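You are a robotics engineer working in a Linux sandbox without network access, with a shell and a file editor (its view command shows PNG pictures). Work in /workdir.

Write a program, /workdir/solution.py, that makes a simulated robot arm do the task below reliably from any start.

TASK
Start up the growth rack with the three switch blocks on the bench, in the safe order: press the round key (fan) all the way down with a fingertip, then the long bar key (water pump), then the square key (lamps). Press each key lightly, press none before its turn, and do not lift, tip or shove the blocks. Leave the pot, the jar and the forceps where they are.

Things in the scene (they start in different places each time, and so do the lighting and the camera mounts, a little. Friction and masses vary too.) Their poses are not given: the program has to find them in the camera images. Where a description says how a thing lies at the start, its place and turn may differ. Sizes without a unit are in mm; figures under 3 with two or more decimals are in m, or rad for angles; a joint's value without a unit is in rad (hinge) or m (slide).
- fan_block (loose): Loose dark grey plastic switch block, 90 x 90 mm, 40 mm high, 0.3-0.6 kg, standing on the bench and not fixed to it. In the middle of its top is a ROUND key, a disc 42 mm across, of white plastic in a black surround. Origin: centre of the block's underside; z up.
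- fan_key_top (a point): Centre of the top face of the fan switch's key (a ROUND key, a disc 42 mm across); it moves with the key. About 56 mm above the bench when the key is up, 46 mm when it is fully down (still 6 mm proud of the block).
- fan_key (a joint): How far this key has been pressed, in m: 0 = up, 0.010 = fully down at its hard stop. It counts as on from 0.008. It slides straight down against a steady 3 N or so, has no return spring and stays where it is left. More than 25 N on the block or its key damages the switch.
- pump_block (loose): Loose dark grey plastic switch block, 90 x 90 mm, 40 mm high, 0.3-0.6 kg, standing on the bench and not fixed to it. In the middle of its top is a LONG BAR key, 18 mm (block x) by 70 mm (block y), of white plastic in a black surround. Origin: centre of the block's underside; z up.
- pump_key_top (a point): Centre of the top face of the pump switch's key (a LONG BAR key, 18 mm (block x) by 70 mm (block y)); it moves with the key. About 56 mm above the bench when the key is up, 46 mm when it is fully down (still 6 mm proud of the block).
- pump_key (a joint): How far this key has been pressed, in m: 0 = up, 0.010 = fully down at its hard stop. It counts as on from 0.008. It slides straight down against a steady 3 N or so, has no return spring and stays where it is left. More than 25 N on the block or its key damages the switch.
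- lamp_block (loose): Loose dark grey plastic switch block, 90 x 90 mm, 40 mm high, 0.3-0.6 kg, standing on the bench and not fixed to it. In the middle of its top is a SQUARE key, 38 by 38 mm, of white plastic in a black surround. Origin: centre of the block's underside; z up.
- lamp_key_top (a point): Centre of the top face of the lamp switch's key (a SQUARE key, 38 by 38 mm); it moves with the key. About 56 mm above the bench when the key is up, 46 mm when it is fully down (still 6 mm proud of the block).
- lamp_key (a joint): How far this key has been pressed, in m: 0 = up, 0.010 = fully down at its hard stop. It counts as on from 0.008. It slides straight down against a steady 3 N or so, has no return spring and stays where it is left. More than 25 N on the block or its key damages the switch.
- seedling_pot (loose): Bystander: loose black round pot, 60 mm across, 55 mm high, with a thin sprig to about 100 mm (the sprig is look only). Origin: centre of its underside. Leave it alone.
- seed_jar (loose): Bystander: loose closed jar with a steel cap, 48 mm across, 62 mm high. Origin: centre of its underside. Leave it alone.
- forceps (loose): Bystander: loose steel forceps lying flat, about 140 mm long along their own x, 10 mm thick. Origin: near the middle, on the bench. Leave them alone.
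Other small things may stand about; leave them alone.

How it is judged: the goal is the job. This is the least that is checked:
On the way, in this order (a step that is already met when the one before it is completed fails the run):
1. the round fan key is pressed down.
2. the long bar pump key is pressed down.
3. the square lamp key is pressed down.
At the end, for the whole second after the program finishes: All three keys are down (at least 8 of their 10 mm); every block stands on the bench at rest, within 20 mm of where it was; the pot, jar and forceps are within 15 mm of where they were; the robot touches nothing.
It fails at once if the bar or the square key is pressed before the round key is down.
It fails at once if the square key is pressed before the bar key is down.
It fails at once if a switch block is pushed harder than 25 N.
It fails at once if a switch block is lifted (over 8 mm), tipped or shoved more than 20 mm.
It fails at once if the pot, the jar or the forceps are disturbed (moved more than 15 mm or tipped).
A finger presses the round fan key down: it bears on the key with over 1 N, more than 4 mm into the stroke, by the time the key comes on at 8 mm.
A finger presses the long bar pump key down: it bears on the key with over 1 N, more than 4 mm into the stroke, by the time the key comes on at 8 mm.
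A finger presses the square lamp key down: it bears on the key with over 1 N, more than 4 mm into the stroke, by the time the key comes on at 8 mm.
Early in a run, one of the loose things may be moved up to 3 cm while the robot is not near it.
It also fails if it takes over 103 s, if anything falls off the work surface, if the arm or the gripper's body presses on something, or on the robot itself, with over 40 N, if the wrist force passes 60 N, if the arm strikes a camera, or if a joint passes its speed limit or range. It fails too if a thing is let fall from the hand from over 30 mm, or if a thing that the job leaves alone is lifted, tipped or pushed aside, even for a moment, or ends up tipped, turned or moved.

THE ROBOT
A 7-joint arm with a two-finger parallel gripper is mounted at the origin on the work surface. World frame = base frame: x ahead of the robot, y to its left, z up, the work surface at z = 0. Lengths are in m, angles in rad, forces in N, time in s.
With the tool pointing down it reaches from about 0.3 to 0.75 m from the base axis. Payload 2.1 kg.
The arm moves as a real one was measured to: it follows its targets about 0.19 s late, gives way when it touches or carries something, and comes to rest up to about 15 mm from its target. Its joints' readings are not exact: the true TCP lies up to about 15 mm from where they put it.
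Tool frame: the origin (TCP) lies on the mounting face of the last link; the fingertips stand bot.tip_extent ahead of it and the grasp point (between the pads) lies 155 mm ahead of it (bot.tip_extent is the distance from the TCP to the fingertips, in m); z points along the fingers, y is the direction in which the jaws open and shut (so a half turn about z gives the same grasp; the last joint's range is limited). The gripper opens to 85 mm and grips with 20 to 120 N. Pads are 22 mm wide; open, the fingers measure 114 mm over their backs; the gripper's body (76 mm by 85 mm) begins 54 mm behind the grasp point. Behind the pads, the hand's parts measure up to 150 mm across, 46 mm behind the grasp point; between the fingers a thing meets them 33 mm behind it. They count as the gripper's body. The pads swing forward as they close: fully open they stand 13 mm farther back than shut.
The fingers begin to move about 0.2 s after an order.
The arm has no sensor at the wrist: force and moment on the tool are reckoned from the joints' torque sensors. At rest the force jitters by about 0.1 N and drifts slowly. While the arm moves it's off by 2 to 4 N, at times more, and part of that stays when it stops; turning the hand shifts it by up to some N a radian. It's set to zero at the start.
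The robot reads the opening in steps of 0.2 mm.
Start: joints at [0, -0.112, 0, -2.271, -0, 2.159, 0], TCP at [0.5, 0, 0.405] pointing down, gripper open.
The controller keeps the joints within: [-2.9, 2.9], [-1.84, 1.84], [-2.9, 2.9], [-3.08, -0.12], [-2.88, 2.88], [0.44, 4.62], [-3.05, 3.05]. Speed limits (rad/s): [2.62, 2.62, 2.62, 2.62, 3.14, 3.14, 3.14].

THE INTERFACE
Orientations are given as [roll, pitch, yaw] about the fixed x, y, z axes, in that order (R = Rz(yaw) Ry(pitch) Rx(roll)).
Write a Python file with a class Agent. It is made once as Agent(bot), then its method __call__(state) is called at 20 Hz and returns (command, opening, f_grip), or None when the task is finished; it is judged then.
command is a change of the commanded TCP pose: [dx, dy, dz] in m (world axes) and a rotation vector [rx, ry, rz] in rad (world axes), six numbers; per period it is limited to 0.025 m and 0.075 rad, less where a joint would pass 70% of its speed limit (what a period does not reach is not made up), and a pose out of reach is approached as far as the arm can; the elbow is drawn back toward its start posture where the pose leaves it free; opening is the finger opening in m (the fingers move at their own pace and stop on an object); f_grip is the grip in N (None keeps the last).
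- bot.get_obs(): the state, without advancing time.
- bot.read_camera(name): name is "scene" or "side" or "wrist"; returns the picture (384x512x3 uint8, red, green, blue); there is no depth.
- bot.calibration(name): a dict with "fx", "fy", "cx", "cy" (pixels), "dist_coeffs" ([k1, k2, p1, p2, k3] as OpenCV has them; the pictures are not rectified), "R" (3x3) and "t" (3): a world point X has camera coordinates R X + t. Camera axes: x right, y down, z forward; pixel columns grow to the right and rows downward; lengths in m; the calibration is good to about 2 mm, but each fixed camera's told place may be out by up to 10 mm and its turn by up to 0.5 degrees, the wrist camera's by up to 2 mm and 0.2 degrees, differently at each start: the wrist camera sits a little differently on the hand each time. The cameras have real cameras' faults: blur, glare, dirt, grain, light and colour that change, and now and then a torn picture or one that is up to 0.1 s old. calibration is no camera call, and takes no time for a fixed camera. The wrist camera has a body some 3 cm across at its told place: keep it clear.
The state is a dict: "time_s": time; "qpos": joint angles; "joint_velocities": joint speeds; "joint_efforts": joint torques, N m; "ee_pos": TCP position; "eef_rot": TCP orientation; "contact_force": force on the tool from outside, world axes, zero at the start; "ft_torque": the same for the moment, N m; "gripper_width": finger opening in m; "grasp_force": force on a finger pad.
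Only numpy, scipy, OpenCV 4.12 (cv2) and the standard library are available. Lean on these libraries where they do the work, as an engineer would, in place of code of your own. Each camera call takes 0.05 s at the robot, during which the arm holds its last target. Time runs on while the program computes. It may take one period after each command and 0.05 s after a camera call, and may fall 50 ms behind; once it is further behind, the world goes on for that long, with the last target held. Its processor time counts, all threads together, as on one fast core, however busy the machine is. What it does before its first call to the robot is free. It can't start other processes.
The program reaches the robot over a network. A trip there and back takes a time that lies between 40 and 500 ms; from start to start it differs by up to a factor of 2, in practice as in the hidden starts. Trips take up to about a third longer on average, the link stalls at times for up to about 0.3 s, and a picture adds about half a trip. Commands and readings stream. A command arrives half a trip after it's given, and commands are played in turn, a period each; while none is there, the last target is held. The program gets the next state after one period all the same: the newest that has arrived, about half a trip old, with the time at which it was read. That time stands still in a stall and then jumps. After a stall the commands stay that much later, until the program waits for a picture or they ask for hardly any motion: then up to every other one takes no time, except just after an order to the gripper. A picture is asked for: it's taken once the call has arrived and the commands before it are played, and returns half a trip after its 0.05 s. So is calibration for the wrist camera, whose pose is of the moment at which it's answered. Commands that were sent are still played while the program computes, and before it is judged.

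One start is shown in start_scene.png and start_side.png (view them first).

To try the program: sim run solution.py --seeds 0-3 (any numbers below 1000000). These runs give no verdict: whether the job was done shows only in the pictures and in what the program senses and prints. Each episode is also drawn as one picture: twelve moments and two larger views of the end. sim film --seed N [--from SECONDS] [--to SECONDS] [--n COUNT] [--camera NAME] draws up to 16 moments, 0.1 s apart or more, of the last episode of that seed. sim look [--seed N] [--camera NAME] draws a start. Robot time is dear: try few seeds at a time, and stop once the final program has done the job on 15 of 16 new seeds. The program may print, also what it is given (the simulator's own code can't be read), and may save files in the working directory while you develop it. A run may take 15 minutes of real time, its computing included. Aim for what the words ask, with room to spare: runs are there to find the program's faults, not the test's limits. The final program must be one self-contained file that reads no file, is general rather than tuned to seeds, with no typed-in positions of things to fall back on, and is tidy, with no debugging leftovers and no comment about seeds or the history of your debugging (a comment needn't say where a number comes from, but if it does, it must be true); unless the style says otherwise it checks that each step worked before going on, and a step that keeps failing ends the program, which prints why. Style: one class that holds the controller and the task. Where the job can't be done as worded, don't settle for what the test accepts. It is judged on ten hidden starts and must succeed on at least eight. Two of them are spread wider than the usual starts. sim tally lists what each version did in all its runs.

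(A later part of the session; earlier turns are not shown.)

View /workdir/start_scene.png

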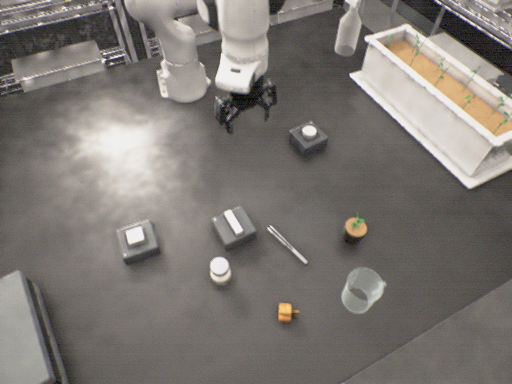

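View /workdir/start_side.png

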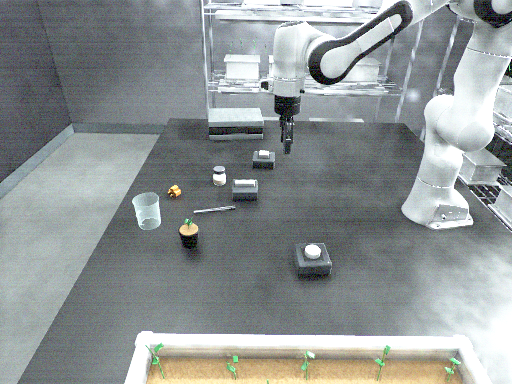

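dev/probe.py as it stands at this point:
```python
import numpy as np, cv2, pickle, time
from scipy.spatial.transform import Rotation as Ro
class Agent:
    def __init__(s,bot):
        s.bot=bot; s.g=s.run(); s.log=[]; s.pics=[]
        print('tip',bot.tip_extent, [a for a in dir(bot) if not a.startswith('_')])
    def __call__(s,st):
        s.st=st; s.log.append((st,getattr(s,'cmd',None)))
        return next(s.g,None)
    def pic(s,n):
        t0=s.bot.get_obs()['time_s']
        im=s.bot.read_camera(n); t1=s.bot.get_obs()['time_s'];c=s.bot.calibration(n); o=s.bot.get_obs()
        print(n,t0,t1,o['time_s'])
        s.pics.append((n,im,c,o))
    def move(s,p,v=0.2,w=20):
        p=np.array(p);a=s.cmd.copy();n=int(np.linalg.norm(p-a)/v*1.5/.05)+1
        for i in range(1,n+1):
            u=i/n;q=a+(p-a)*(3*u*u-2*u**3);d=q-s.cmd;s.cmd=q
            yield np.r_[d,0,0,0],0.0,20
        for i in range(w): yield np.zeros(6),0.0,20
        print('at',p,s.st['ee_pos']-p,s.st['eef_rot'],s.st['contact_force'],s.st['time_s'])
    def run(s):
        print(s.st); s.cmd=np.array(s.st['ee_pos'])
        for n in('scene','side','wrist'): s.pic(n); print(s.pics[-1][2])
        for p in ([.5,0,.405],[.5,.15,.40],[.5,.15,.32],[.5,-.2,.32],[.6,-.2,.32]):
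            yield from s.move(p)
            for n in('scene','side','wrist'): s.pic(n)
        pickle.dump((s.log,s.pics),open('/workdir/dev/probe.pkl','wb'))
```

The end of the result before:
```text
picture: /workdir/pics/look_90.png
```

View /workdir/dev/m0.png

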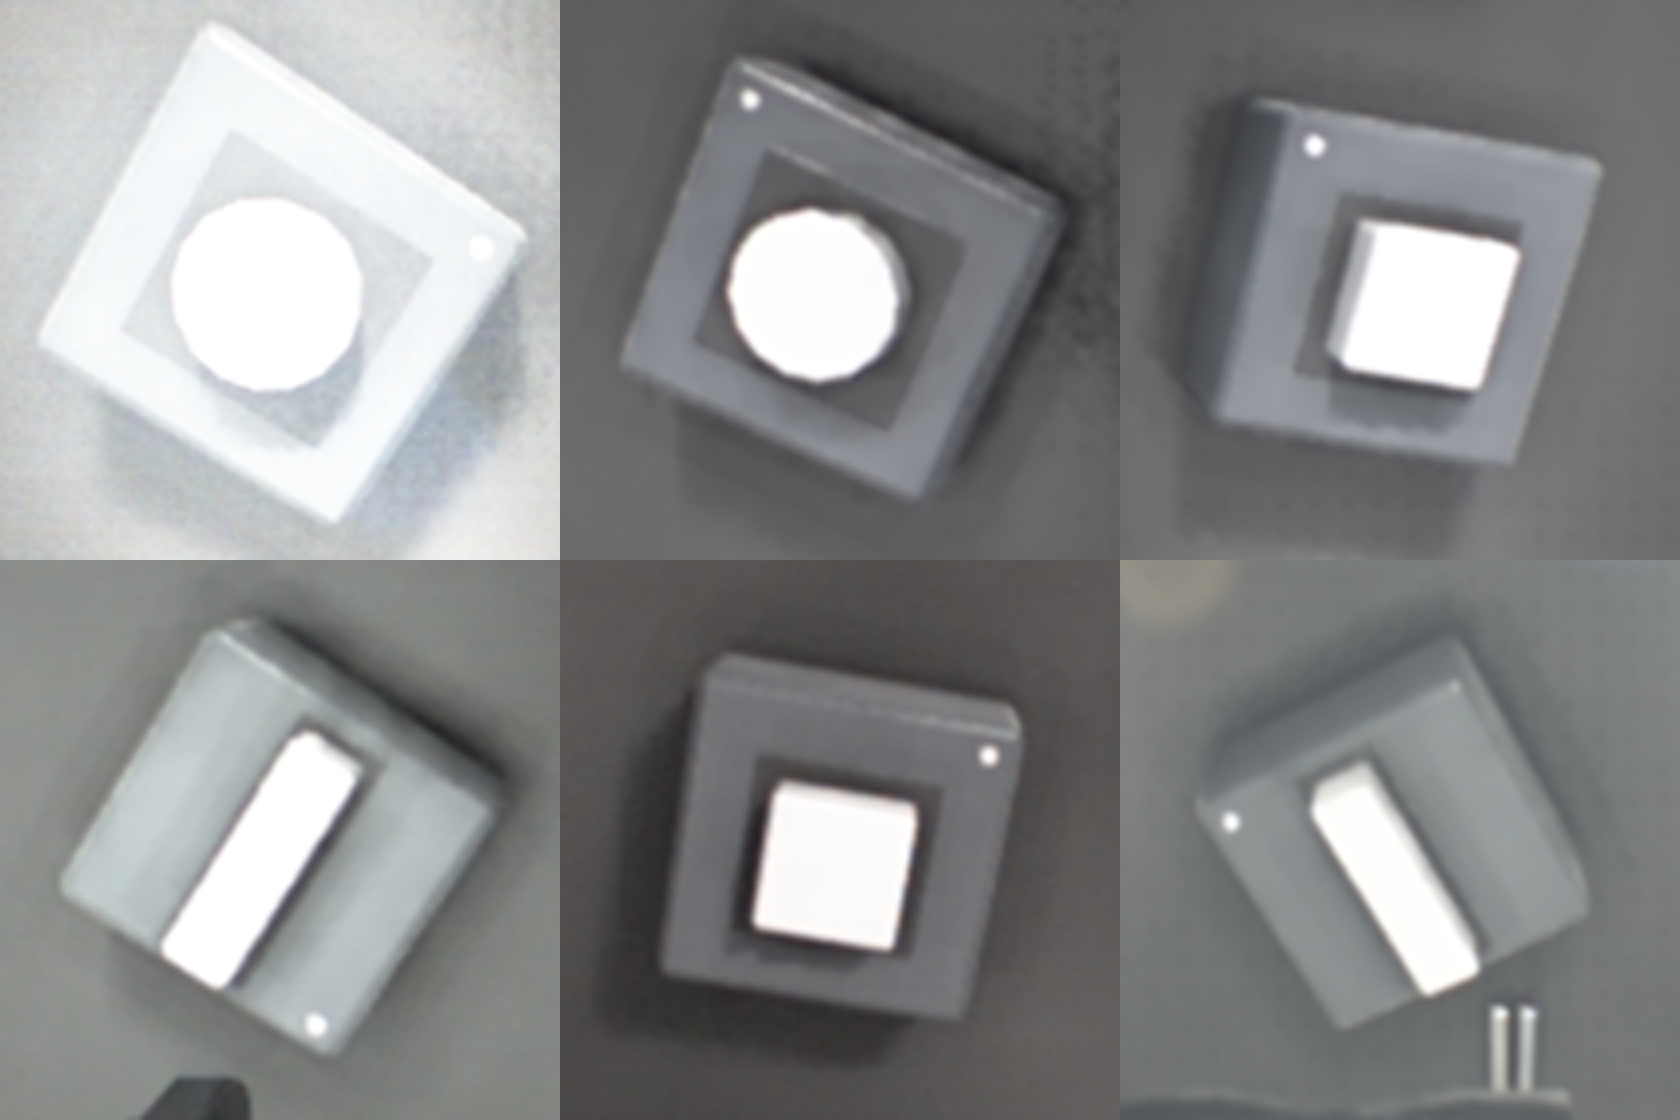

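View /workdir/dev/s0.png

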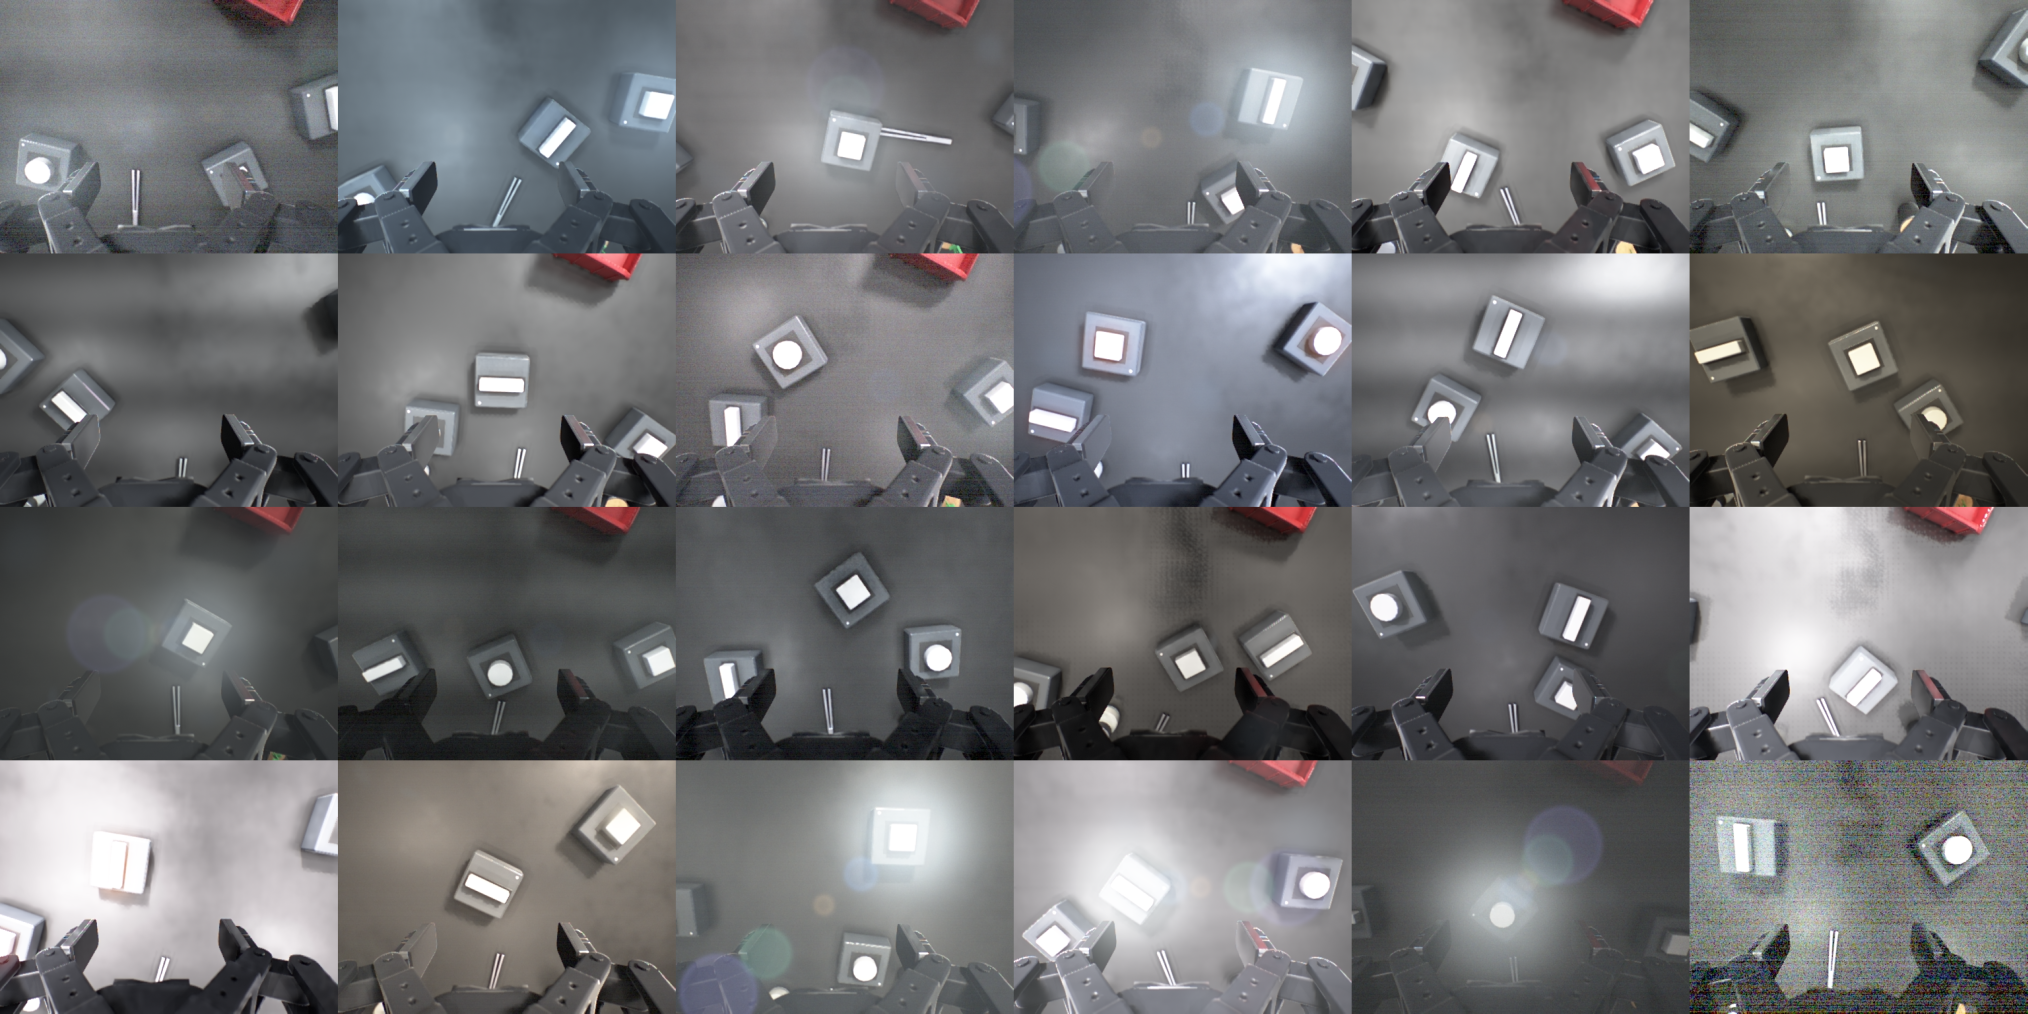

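```bash
cd /workdir; cat > solution.py <<'E'
"""Start the growth rack: press the fan, pump and lamp keys, in that order.

The fixed cameras propose places where a key may be. The wrist camera names
and measures the switch at each place by fitting a model of its edges. The
shut fingertips then press each key until its hard stop is felt.
"""
from collections import deque, namedtuple

import cv2
import numpy as np
from scipy import ndimage
from scipy.optimize import least_squares
from scipy.spatial.transform import Rotation

# Switch geometry (m). A shape is (size x, size y, is round).
ORDER = ("fan", "pump", "lamp")
KEY = {"fan": (0.042, 0.042, True), "pump": (0.018, 0.070, False), "lamp": (0.038, 0.038, False)}
SURROUND = {"fan": (0.054, 0.054, False), "pump": (0.026, 0.078, False), "lamp": (0.050, 0.050, False)}
BLOCK = (0.090, 0.090, False)
BLOCK_TOP = 0.040
KEY_TOP = 0.056
STROKE = 0.010

# Searching (m).
REACH = (0.28, 0.78)
SEARCH_RADIUS = 0.055       # around the expected place of a key
LOOK_TIP_HEIGHT = 0.150
# Places of the wrist camera relative to a key; the later ones dodge glare.
VIEWS = ((0.0, 0.0), (0.0, 0.07), (0.0, -0.07), (-0.05, 0.0))
MIN_KEY_SUPPORT = 0.70
MIN_BODY_SUPPORT = 0.40
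MIN_MARGIN = 0.15

# Moving and pressing (m, s, N).
PERIOD = 0.05
TRAVEL_SPEED = 0.30
HOVER = 0.018               # fingertip above the key before a press
PRESS_SPEED = 0.005
STOP_FORCE = 8.0
GRIP_FORCE = 40.0
ATTEMPTS = 3
TIME_LIMIT = 98.0

View = namedtuple("View", "grey K R t")                 # undistorted picture and its camera
Switch = namedtuple("Switch", "name top key_support body_support")


class TaskError(Exception):
    """A step failed for good."""


class Agent:
    """Controller and task. Steps that take time are generators of commands."""

    def __init__(self, bot):
        self.templates = {name: self.key_templates(name) for name in ORDER}
        self.bot = bot
        self.state = bot.get_obs()
        self.history = deque(maxlen=8)
        self.target = self.tip()
        self.wrist_calibration = None
        self.camera_mount = None
        self.steps = self.run()

    def __call__(self, state):
        self.state = state
        self.history.append((state["time_s"], self.tip(), state["contact_force"][2]))
        return next(self.steps, None)

    # ------------------------------------------------------------------ task

    def run(self):
        try:
            self.find_camera_mount()
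            switches = yield from self.survey()
            for name in ORDER:
                yield from self.switch_on(switches[name])
            print("All three keys are down.")
        except TaskError as error:
            print(f"Stopped: {error}.")
        yield from self.rise()
        yield from self.settle()

    def survey(self):
        """Find and name all three switches before any is pressed."""
        switches = {}
        for offset in VIEWS:
            for place in self.propose_places():
                if any(np.linalg.norm(place - s.top[:2]) < SEARCH_RADIUS for s in switches.values()):
                    continue
                switch = yield from self.inspect(place, offset)
                if switch is None:
                    continue
                if switch.name in switches:
                    raise TaskError(f"two switches look like the {switch.name} switch")
                switches[switch.name] = switch
                if len(switches) == len(ORDER):
                    return switches
        raise TaskError("no switch found for: " + ", ".join(n for n in ORDER if n not in switches))

    def switch_on(self, switch):
        for _ in range(ATTEMPTS):
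            switch = yield from self.locate(switch)
            if (yield from self.press(switch)):
                return
        raise TaskError(f"the {switch.name} key did not go down in {ATTEMPTS} presses")

    def locate(self, switch):
        """Measure a switch afresh, since it may have been moved."""
        for offset in VIEWS:
            seen = yield from self.inspect(switch.top[:2], offset)
            if seen is not None and seen.name == switch.name:
                return seen
        raise TaskError(f"the {switch.name} switch is no longer to be seen")

    def inspect(self, place, offset):
        """Bring the wrist camera over a place; return the switch there, or None."""
        self.check_time()
        camera_ahead = self.tool_rotation() @ (self.camera_mount[1] - [0, 0, self.bot.tip_extent])
        yield from self.rise()
        yield from self.move([*(place + offset - camera_ahead[:2]), LOOK_TIP_HEIGHT])
        yield from self.settle()
        return self.recognise(self.take_view("wrist"), place)

    def press(self, switch):
        """Press a key to its hard stop; return whether the stop was felt at the right depth."""
        self.check_time()
        hover = switch.top + [0, 0, HOVER]
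        yield from self.move(hover, speed=0.15)
        yield from self.settle()
        for _ in range(3):
            error = hover - self.tip()
            if np.linalg.norm(error[:2]) < 0.002:
                break
            yield from self.move(self.target + error)
            yield from self.settle()
        baseline = self.force()
        floor = switch.top[2] - STROKE - 0.015
        while self.force(3) - baseline < STOP_FORCE and self.target[2] > floor:
            yield self.command([0, 0, -PRESS_SPEED * PERIOD])
        depth = switch.top[2] - self.tip()[2]
        force = self.force(3) - baseline
        yield from self.move(self.target + [0, 0, 0.04], speed=0.1)
        print(f"{switch.name} key: {force:.1f} N at a depth of {depth * 1e3:.1f} mm")
        return force >= STOP_FORCE

    def check_time(self):
        if self.state["time_s"] > TIME_LIMIT - 10:
            raise TaskError("out of time")

    # ---------------------------------------------------------------- motion

    def tool_rotation(self):
        return Rotation.from_euler("xyz", self.state["eef_rot"]).as_matrix()

    def tip(self):
        """Fingertip position according to the joints."""
        return self.state["ee_pos"] + self.tool_rotation()[:, 2] * self.bot.tip_extent

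    def force(self, samples=8):
        """Upward force on the tool, averaged over the latest states."""
        return np.mean([force for _, _, force in self.history][-samples:])

    def command(self, step):
        """Shift the fingertip's target; the hand keeps pointing down, shut."""
        self.target = self.target + step
        return np.r_[step, 0.0, 0.0, 0.0], 0.0, GRIP_FORCE

    def move(self, goal, speed=TRAVEL_SPEED):
        """Take the target to the goal on a straight line, with a smooth start and end."""
        path = np.asarray(goal) - self.target
        length = np.linalg.norm(path)
        duration = max(1.5 * length / speed, 2.5 * np.sqrt(length), PERIOD)
        u = np.linspace(0, 1, int(np.ceil(duration / PERIOD)) + 1)
        for share in np.diff(3 * u**2 - 2 * u**3):
            yield self.command(share * path)

    def rise(self):
        if self.target[2] < LOOK_TIP_HEIGHT - 0.001:
            yield from self.move([*self.target[:2], LOOK_TIP_HEIGHT])

    def settle(self):
        """Hold the target until the readings show the arm at rest."""
        for count in range(60):
            yield self.command(np.zeros(3))
            times, tips, _ = zip(*self.history)
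            if count >= 14 and times[-1] - times[0] > 0.2 and np.ptp(tips, axis=0).max() < 0.0006:
                return

    # --------------------------------------------------------------- cameras

    def find_camera_mount(self):
        """Note the wrist camera's pose in the tool frame, while the arm is at rest."""
        self.wrist_calibration = calibration = self.bot.calibration("wrist")
        R, tool = np.asarray(calibration["R"]), self.tool_rotation()
        self.camera_mount = R @ tool, tool.T @ (-R.T @ calibration["t"] - self.state["ee_pos"])

    def take_view(self, camera):
        picture = self.bot.read_camera(camera)
        if camera != "wrist":
            return self.make_view(picture, self.bot.calibration(camera))
        self.state = self.bot.get_obs()
        tool = self.tool_rotation()
        R = self.camera_mount[0] @ tool.T
        t = -R @ (self.state["ee_pos"] + tool @ self.camera_mount[1])
        return self.make_view(picture, {**self.wrist_calibration, "R": R, "t": t})

    @staticmethod
    def make_view(picture, c):
        K = np.array([[c["fx"], 0, c["cx"]], [0, c["fy"], c["cy"]], [0, 0, 1]])
        smooth = cv2.GaussianBlur(picture.astype(np.float32), (0, 0), 1.0)
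        grey = cv2.undistort(smooth.mean(axis=2), K, np.asarray(c["dist_coeffs"], float))
        return View(grey, K, np.asarray(c["R"]), np.asarray(c["t"]))

    @staticmethod
    def project(view, points):
        pixels = (points @ view.R.T + view.t) @ view.K.T
        return pixels[..., :2] / pixels[..., 2:]

    @staticmethod
    def sample(image, pixels):
        return cv2.remap(image, pixels.astype(np.float32), None, cv2.INTER_LINEAR,
                         borderMode=cv2.BORDER_REPLICATE)

    @staticmethod
    def plane(xs, ys, z):
        """Grid of world points on a level plane: x along the columns, y along the rows."""
        return np.stack(np.broadcast_arrays(xs[None, :], ys[:, None], z), axis=-1)

    # ------------------------------------------------------------ perception

    def propose_places(self, count=5):
        """Places where both fixed cameras see a key-sized bright spot, best first."""
        cell = 0.003
        grid = self.plane(np.arange(0.15, 0.88, cell), np.arange(-0.60, 0.60, cell), KEY_TOP - 0.004)

        def disc(diameter):
            return cv2.getStructuringElement(cv2.MORPH_ELLIPSE, (int(diameter / cell) | 1,) * 2)

        score = 1.0
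        for camera in ("scene", "side"):
            view = self.take_view(camera)
            bench = self.sample(view.grey, self.project(view, grid))
            spots = cv2.morphologyEx(bench, cv2.MORPH_TOPHAT, disc(0.057))
            spots = cv2.morphologyEx(spots, cv2.MORPH_OPEN, disc(0.015))
            spots = cv2.GaussianBlur(spots, (0, 0), 0.010 / cell)
            score = score * (spots + 10.0)
        radius = np.hypot(grid[..., 0], grid[..., 1])
        peaks = ((score == cv2.dilate(score, disc(0.10))) & (radius > REACH[0]) & (radius < REACH[1])
                 & (np.abs(grid[..., 1]) < 0.45))
        return grid[peaks][np.argsort(-score[peaks])[:count], :2]

    @staticmethod
    def outline(shape, yaw=0.0, count=48):
        """Points on the outline of a shape, and the outward normals there."""
        width, length, is_round = shape
        if is_round:
            normals = np.exp(2j * np.pi * np.arange(count) / count)
            points = normals * width / 2
        else:
            points, normals = [], []
            for normal, reach, side in ((1, width, length), (1j, length, width),
                                        (-1, width, length), (-1j, length, width)):
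                along = np.linspace(-0.5, 0.5, round(count * side / (2 * (width + length))))
                points.extend(normal * (reach / 2 + 1j * along * (side - 0.005)))
                normals.extend([normal] * len(along))
        return [np.c_[z.real, z.imag] for z in np.array([points, normals]) * np.exp(1j * yaw)]

    def key_templates(self, name):
        """For each turn of a key, the gradient directions along its outline, at 1 mm a pixel."""
        templates = []
        for yaw in np.radians(np.arange(0, {"fan": 1, "pump": 180, "lamp": 90}[name], 7.5)):
            points, normals = self.outline(KEY[name], yaw)
            columns, rows = (np.round(points * 1000).astype(int) + 38).T
            template = np.zeros((77, 77, 2), np.float32)
            template[rows, columns] = -normals / len(points)
            templates.append((yaw, template))
        return templates

    def recognise(self, view, place):
        """The switch near a place in a wrist view, or None unless one kind clearly fits."""
        span = np.arange(-SEARCH_RADIUS - 0.038, SEARCH_RADIUS + 0.0385, 0.001)
        grid = self.plane(place[0] + span, place[1] + span, KEY_TOP)
        bench = cv2.GaussianBlur(self.sample(view.grey, self.project(view, grid)), (0, 0), 1.0)
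        gradient = np.dstack(np.gradient(bench)[::-1])
        directions = gradient / (np.linalg.norm(gradient, axis=2, keepdims=True) + 1.0)
        fits = []
        for name in ORDER:
            matches = [(cv2.minMaxLoc(cv2.matchTemplate(directions, template, cv2.TM_CCORR))[1::2], yaw)
                       for yaw, template in self.templates[name]]
            (_, (column, row)), yaw = max(matches)
            fits.append(self.fit_switch(view, name, grid[row + 38, column + 38], yaw))
        second, best = sorted(fits, key=lambda fit: fit.key_support + fit.body_support)[-2:]
        self.fits = fits
        margin = best.key_support + best.body_support - second.key_support - second.body_support
        if (best.key_support > MIN_KEY_SUPPORT and best.body_support > MIN_BODY_SUPPORT
                and margin > MIN_MARGIN and abs(best.top[2] - KEY_TOP) < 0.022):
            return best
        return None

    def model_edges(self, view, name, pose):
        """Pixels, outward image normals and part (0 key, 1 surround, 2 block) of a switch's edges.

        The pose is x, y, z of the key's top, and the yaw.
        """
        outlines = [self.outline(shape, pose[3]) for shape in (KEY[name], SURROUND[name], BLOCK)]
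        part = np.concatenate([np.full(len(points), i) for i, (points, _) in enumerate(outlines)])
        xy, normals = (np.vstack(arrays) for arrays in zip(*outlines))
        xy = xy + pose[:2]
        # Where a white wall of the key faces the camera, the edge seen is at the wall's foot.
        hidden_wall = np.sum(((-view.R.T @ view.t)[:2] - xy) * normals, axis=1) < 0
        z = pose[2] - np.where((part == 0) & hidden_wall, 0.0, KEY_TOP - BLOCK_TOP)
        pixels = self.project(view, np.c_[xy, z])
        along = self.project(view, np.c_[xy + 0.001 * normals[:, ::-1] * [-1, 1], z]) - pixels
        across = along[:, ::-1] * [-1, 1] / np.linalg.norm(along, axis=1, keepdims=True)
        return pixels, across, part

    def edge_profiles(self, view, name, pose, offsets):
        """Strength of the expected brightness step at offsets (pixels) across each model edge."""
        pixels, across, part = self.model_edges(view, name, pose)
        lines = pixels[:, None] + offsets[None, :, None] * across[:, None]
        along = 1.5 * across[:, None, ::-1] * [1, -1]
        grey = np.mean([self.sample(view.grey, lines + k * along) for k in (-1, 0, 1)], axis=0)
        slope = np.gradient(grey, offsets, axis=1)
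        strength = np.choose(part[:, None], [-slope, slope, np.abs(slope)])
        return pixels, across, part, strength

    def fit_switch(self, view, name, top, yaw):
        """Fit one kind of switch to the edges in a view, starting from its key's match."""
        camera = -view.R.T @ view.t

        def body_contrast(pose):
            _, _, part, strength = self.edge_profiles(view, name, pose, np.arange(-1.5, 1.6, 0.75))
            return np.tanh(strength[part > 0].mean(axis=1) / 3).mean()

        yaws = np.radians(np.arange(0, 90, 4.0)) if name == "fan" else yaw + np.radians([-3, 0, 3])
        pose = max((np.r_[top + (camera - top) * nearer, turn]
                    for nearer in (-0.05, 0.0, 0.05) for turn in yaws), key=body_contrast)
        for reach in (4.0, 3.0, 3.0, 4.0):
            offsets = np.arange(-reach, reach + 0.1, 0.25)
            pixels, across, part, strength = self.edge_profiles(view, name, pose, offsets)
            shift = offsets[strength.argmax(axis=1)]
            found = (strength.max(axis=1) > 0.5) & (np.abs(shift) < reach)
            edges = pixels + shift[:, None] * across

            def misfit(trial):
                return np.sum((self.model_edges(view, name, trial)[0] - edges) * across, axis=1)

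            pose = least_squares(lambda trial: misfit(trial) * found, pose, loss="soft_l1", f_scale=0.5,
                                 x_scale=[0.001, 0.001, 0.003, 0.03], max_nfev=4).x
        self.pose = pose
        self.poses = {**getattr(self, "poses", {}), name: pose}
        agrees = found & (np.abs(misfit(pose)) < 1.25)
        return Switch(name, pose[:3], agrees[part == 0].mean(), agrees[part > 0].mean())
E
cat > dev/off.py <<'E'
import sys,pickle,cv2,numpy as np,time
sys.path.insert(0,'/workdir')
import solution as S
np.set_printoptions(precision=4,suppress=True,linewidth=200)
log,pics=pickle.load(open('/workdir/dev/probe.pkl','rb'))
CAL={n:c for n,_,c,_ in pics[:3]}
class B:
    tip_extent=.1734
    def get_obs(s): return log[0][0]
A=S.Agent(B())
def look(seed,cam):
    k=['scene','side','wrist'].index(cam)
    i=seed*3+k+1 if seed<6 else 19+24*k+seed-6
    return cv2.imread(f'/workdir/pics/look_{i}.png')[...,::-1].copy()
def back(v,px,z=.056):
    C=-v.R.T@v.t;d=v.R.T@np.linalg.solve(v.K,[*px,1]);return (C+d*(z-C[2])/d[2])[:2]
def tile(v,place,r,label='',h=90,size=270):
    b=max(A.fits,key=lambda f:f.key_support+f.body_support)
    px=A.model_edges(v,b.name,A.poses[b.name])[0]; c=A.project(v,np.r_[place,.056])
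    im=cv2.cvtColor(np.clip(v.grey,0,255).astype(np.uint8),cv2.COLOR_GRAY2BGR);k=size/2/h
    im=cv2.warpAffine(im,np.array([[k,0,size/2-k*c[0]],[0,k,size/2-k*c[1]]]),(size,size))
    for p in (px-c)*k+size/2: cv2.circle(im,tuple(np.round(p).astype(int).tolist()),1,(0,200,0) if r else (0,0,255),-1)
    cv2.putText(im,label+' '+b.name+' z%.1f'%(b.top[2]*1e3),(2,12),0,.45,(255,80,0),1)
    cv2.putText(im,' '.join('%.2f/%.2f'%(f.key_support,f.body_support) for f in A.fits),(2,size-5),0,.45,(0,255,255),1)
    return im
def sheet(T,n,fn):
    T=T+[np.zeros_like(T[0])]*(-len(T)%n)
    cv2.imwrite(fn,np.vstack([np.hstack(T[i:i+n]) for i in range(0,len(T),n)]))
CASES=[(0,412,190),(1,412,200),(2,108,197),(2,450,155),(2,250,288),(3,150,141),(3,388,178),(4,155,186),(5,231,206),(7,333,208),(8,266,220),(9,395,150),(10,448,238),(11,222,240),(13,247,198),(14,168,152),(15,143,138),(16,238,120),(17,262,157),(18,298,197),(19,244,252),(20,266,128),(21,266,237),(21,405,220),(22,48,152),(22,345,170),(23,262,270),(24,180,158),(25,226,193),(25,432,98),(26,343,117),(27,185,195),(27,455,190),(28,228,235),(29,80,130),(29,405,135),(3,260,60),(0,230,215),(8,370,205),(27,280,50)]
if __name__=='__main__':
    T=[]
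    for s,x,y in CASES:
        v=A.make_view(look(s,'wrist'),CAL['wrist']);p=back(v,(x,y))+[.01,-.01]
        t=time.process_time();r=A.recognise(v,p);dt=time.process_time()-t
        T.append(tile(v,p,r,str(s),h=70,size=250))
    print(dt);sheet(T,8,'/workdir/dev/m0.png')
E
python3 dev/off.py
```

View /workdir/dev/m0.png

```text
0.189356128
```

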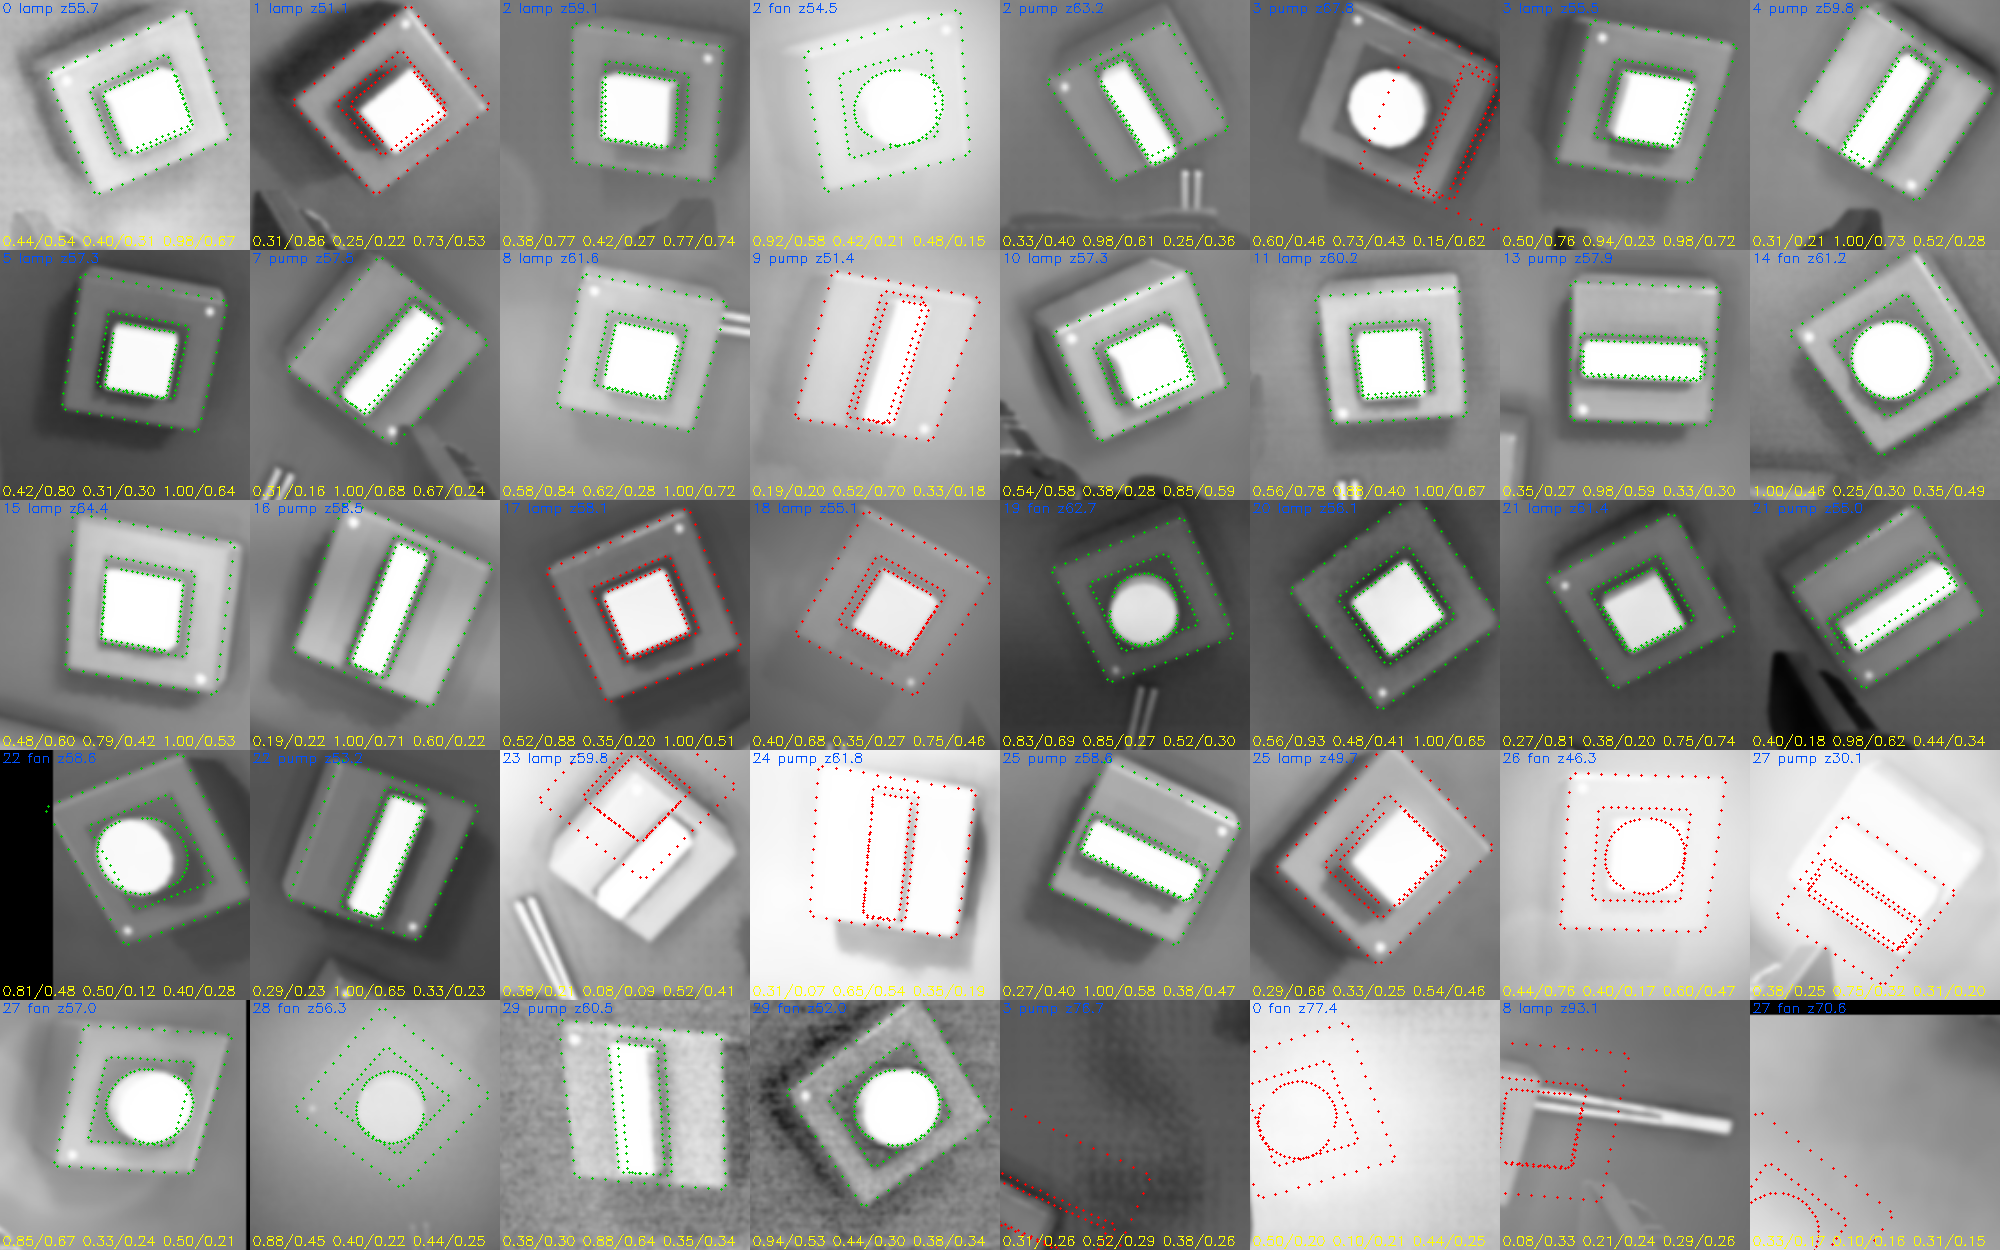

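```bash
cd /workdir; cat > dev/meas.py <<'E'
from off import *
T=[]
for s,x,y in [(14,168,152),(17,262,157),(20,266,128),(16,238,120),(5,231,206),(13,247,198),(15,143,138),(25,226,193),(-1,198,115)]:
    v=A.make_view(look(s,'wrist'),CAL['wrist']) if s>=0 else A.make_view(pics[-1][1],pics[-1][2])
    p=back(v,(x,y));A.recognise(v,p);b=max(A.fits,key=lambda f:f.key_support+f.body_support);q=A.poses[b.name]
    u=np.arange(-.055,.0551,.00025);g=A.plane(u,u,0.);R=S.Rotation.from_euler('z',q[3]).as_matrix()
    im=A.sample(v.grey,A.project(v,g@R.T+q[:3]-[0,0,.016]))
    from scipy.signal import find_peaks
    print(s,b.name,q)
    for pr in (im[200:240].mean(0),im[:,200:240].mean(1)):
        d=np.gradient(S.ndimage.gaussian_filter1d(pr,2));k=find_peaks(np.abs(d),height=.25)[0];print('   ',[(round(float(u[i])*1e3,1),round(float(d[i]),1)) for i in k])
E
cd dev; python3 meas.py
```

```text
14 fan [ 0.4812 -0.0811  0.0612  0.5586]
    [(-47.7, -0.5), (-42.2, 3.1), (-36.0, -0.5), (-27.7, -3.0), (-22.0, 8.2), (22.0, -9.9), (28.8, 3.4), (44.0, -5.4), (50.3, 0.6), (54.0, 1.3)]
    [(-49.0, -0.3), (-43.5, 5.0), (-34.5, -2.5), (-27.2, 10.3), (20.8, -9.3), (27.3, 3.1), (37.0, 0.4), (40.5, 0.9), (44.0, -2.2), (49.8, -4.8), (54.0, 1.1)]
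17 lamp [0.4887 0.0173 0.0581 0.4016]
    [(-52.2, -0.5), (-46.5, 4.7), (-41.0, -2.2), (-36.2, -0.5), (-24.5, -3.7), (-19.2, 11.4), (-14.0, -0.3), (23.0, -12.5), (27.8, 1.3), (35.0, 1.7), (43.8, -3.1)]
    [(-52.0, -0.5), (-44.0, 3.0), (-39.7, -0.6), (-26.5, -3.0), (-21.0, 12.3), (19.8, -12.6), (25.8, 3.1), (37.5, 0.4), (43.3, -2.4), (51.0, 0.4)]
20 lamp [0.4571 0.0215 0.0561 0.6313]
    [(-53.8, -0.3), (-49.5, -0.5), (-45.0, 2.7), (-37.0, -0.4), (-31.7, -0.4), (-25.2, -2.2), (-19.0, 12.1), (21.8, -12.7), (26.8, 2.2), (33.0, 0.9), (38.5, 0.6), (43.8, -2.9), (49.8, 0.4)]
    [(-44.2, 2.8), (-40.0, -0.6), (-31.5, -0.5), (-26.7, -2.3), (-20.5, 12.1), (20.3, -13.8), (25.8, 2.3), (31.0, 0.8), (35.8, 0.5), (44.3, -3.1), (48.5, 0.3), (53.8, 0.3)]
16 pump [ 0.4499 -0.0112  0.0585  1.1758]
    [(-53.8, -1.0), (-44.2, 4.3), (-27.5, -0.5), (-14.7, -4.0), (-10.5, 13.0), (9.8, -11.7), (13.5, 3.5), (27.0, 0.8), (45.0, -3.9), (51.0, 0.5)]
    [(-52.2, -0.4), (-45.5, 1.8), (-38.7, 10.5), (36.3, -10.6), (39.8, 3.5), (44.8, -4.4), (50.3, 0.9)]
5 lamp [ 0.5411 -0.0185  0.0573  1.3775]
    [(-54.2, -0.3), (-50.5, -0.3), (-44.5, 3.4), (-26.5, -3.8), (-20.7, 13.0), (20.3, -13.0), (25.8, 2.6), (31.3, 0.3), (45.0, -2.5)]
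    [(-44.7, 3.0), (-34.5, -1.8), (-25.7, 11.7), (19.0, -10.5), (24.8, 2.2), (41.0, 0.7), (46.0, 0.3), (51.3, -4.2)]
13 pump [ 0.5317 -0.0002  0.0579 -0.0435]
    [(-54.2, -0.5), (-49.7, 3.7), (-44.5, 1.7), (-41.0, -0.7), (-28.7, -0.3), (-21.5, -0.8), (-13.2, -3.0), (-9.0, 9.7), (15.3, -10.1), (22.5, 2.9), (29.8, 0.5), (44.0, -5.0), (54.3, 0.3)]
    [(-53.8, -0.8), (-44.7, 4.2), (-41.2, -2.1), (-37.7, 9.8), (37.5, -9.0), (41.0, 1.3), (45.0, -2.9)]
15 lamp [ 0.4668 -0.1042  0.0644  1.3888]
    [(-51.5, -1.0), (-43.5, 4.8), (-28.7, -2.7), (-25.2, 8.3), (18.8, -7.6), (25.3, 2.9), (42.0, -1.9), (49.5, -4.1), (54.0, 0.8)]
    [(-54.0, -0.5), (-44.2, 4.8), (-28.2, -3.0), (-23.5, 9.9), (19.0, -7.8), (25.3, 3.1), (33.5, 0.5), (41.0, -2.2), (45.3, -4.1), (49.0, 0.4), (53.5, 0.3)]
25 pump [ 0.5263 -0.0231  0.0586  2.6801]
    [(-51.5, -0.4), (-44.2, 4.9), (-33.7, -0.6), (-25.2, -2.2), (-14.5, 11.0), (9.0, -10.1), (12.8, 2.9), (26.5, 0.6), (41.5, 1.8), (44.8, -1.1), (50.0, -6.0), (54.3, 0.7)]
    [(-50.0, -0.6), (-45.2, 2.8), (-41.5, -0.6), (-38.2, 8.6), (36.8, -10.6), (40.3, 2.7), (45.0, -4.1), (52.0, 1.4)]
-1 fan [ 0.5453 -0.2407  0.0633  1.0101]
    [(-48.2, -0.3), (-44.5, 2.9), (-28.0, -2.0), (-24.5, 3.0), (21.0, -4.8), (27.8, 2.2), (45.0, -3.6)]
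    [(-49.2, -0.3), (-44.5, 3.3), (-29.2, -2.2), (-25.2, 4.2), (21.0, -2.9), (27.0, 1.5), (40.5, 0.4), (45.0, -4.0), (48.0, 0.6), (53.3, 0.4)]
```

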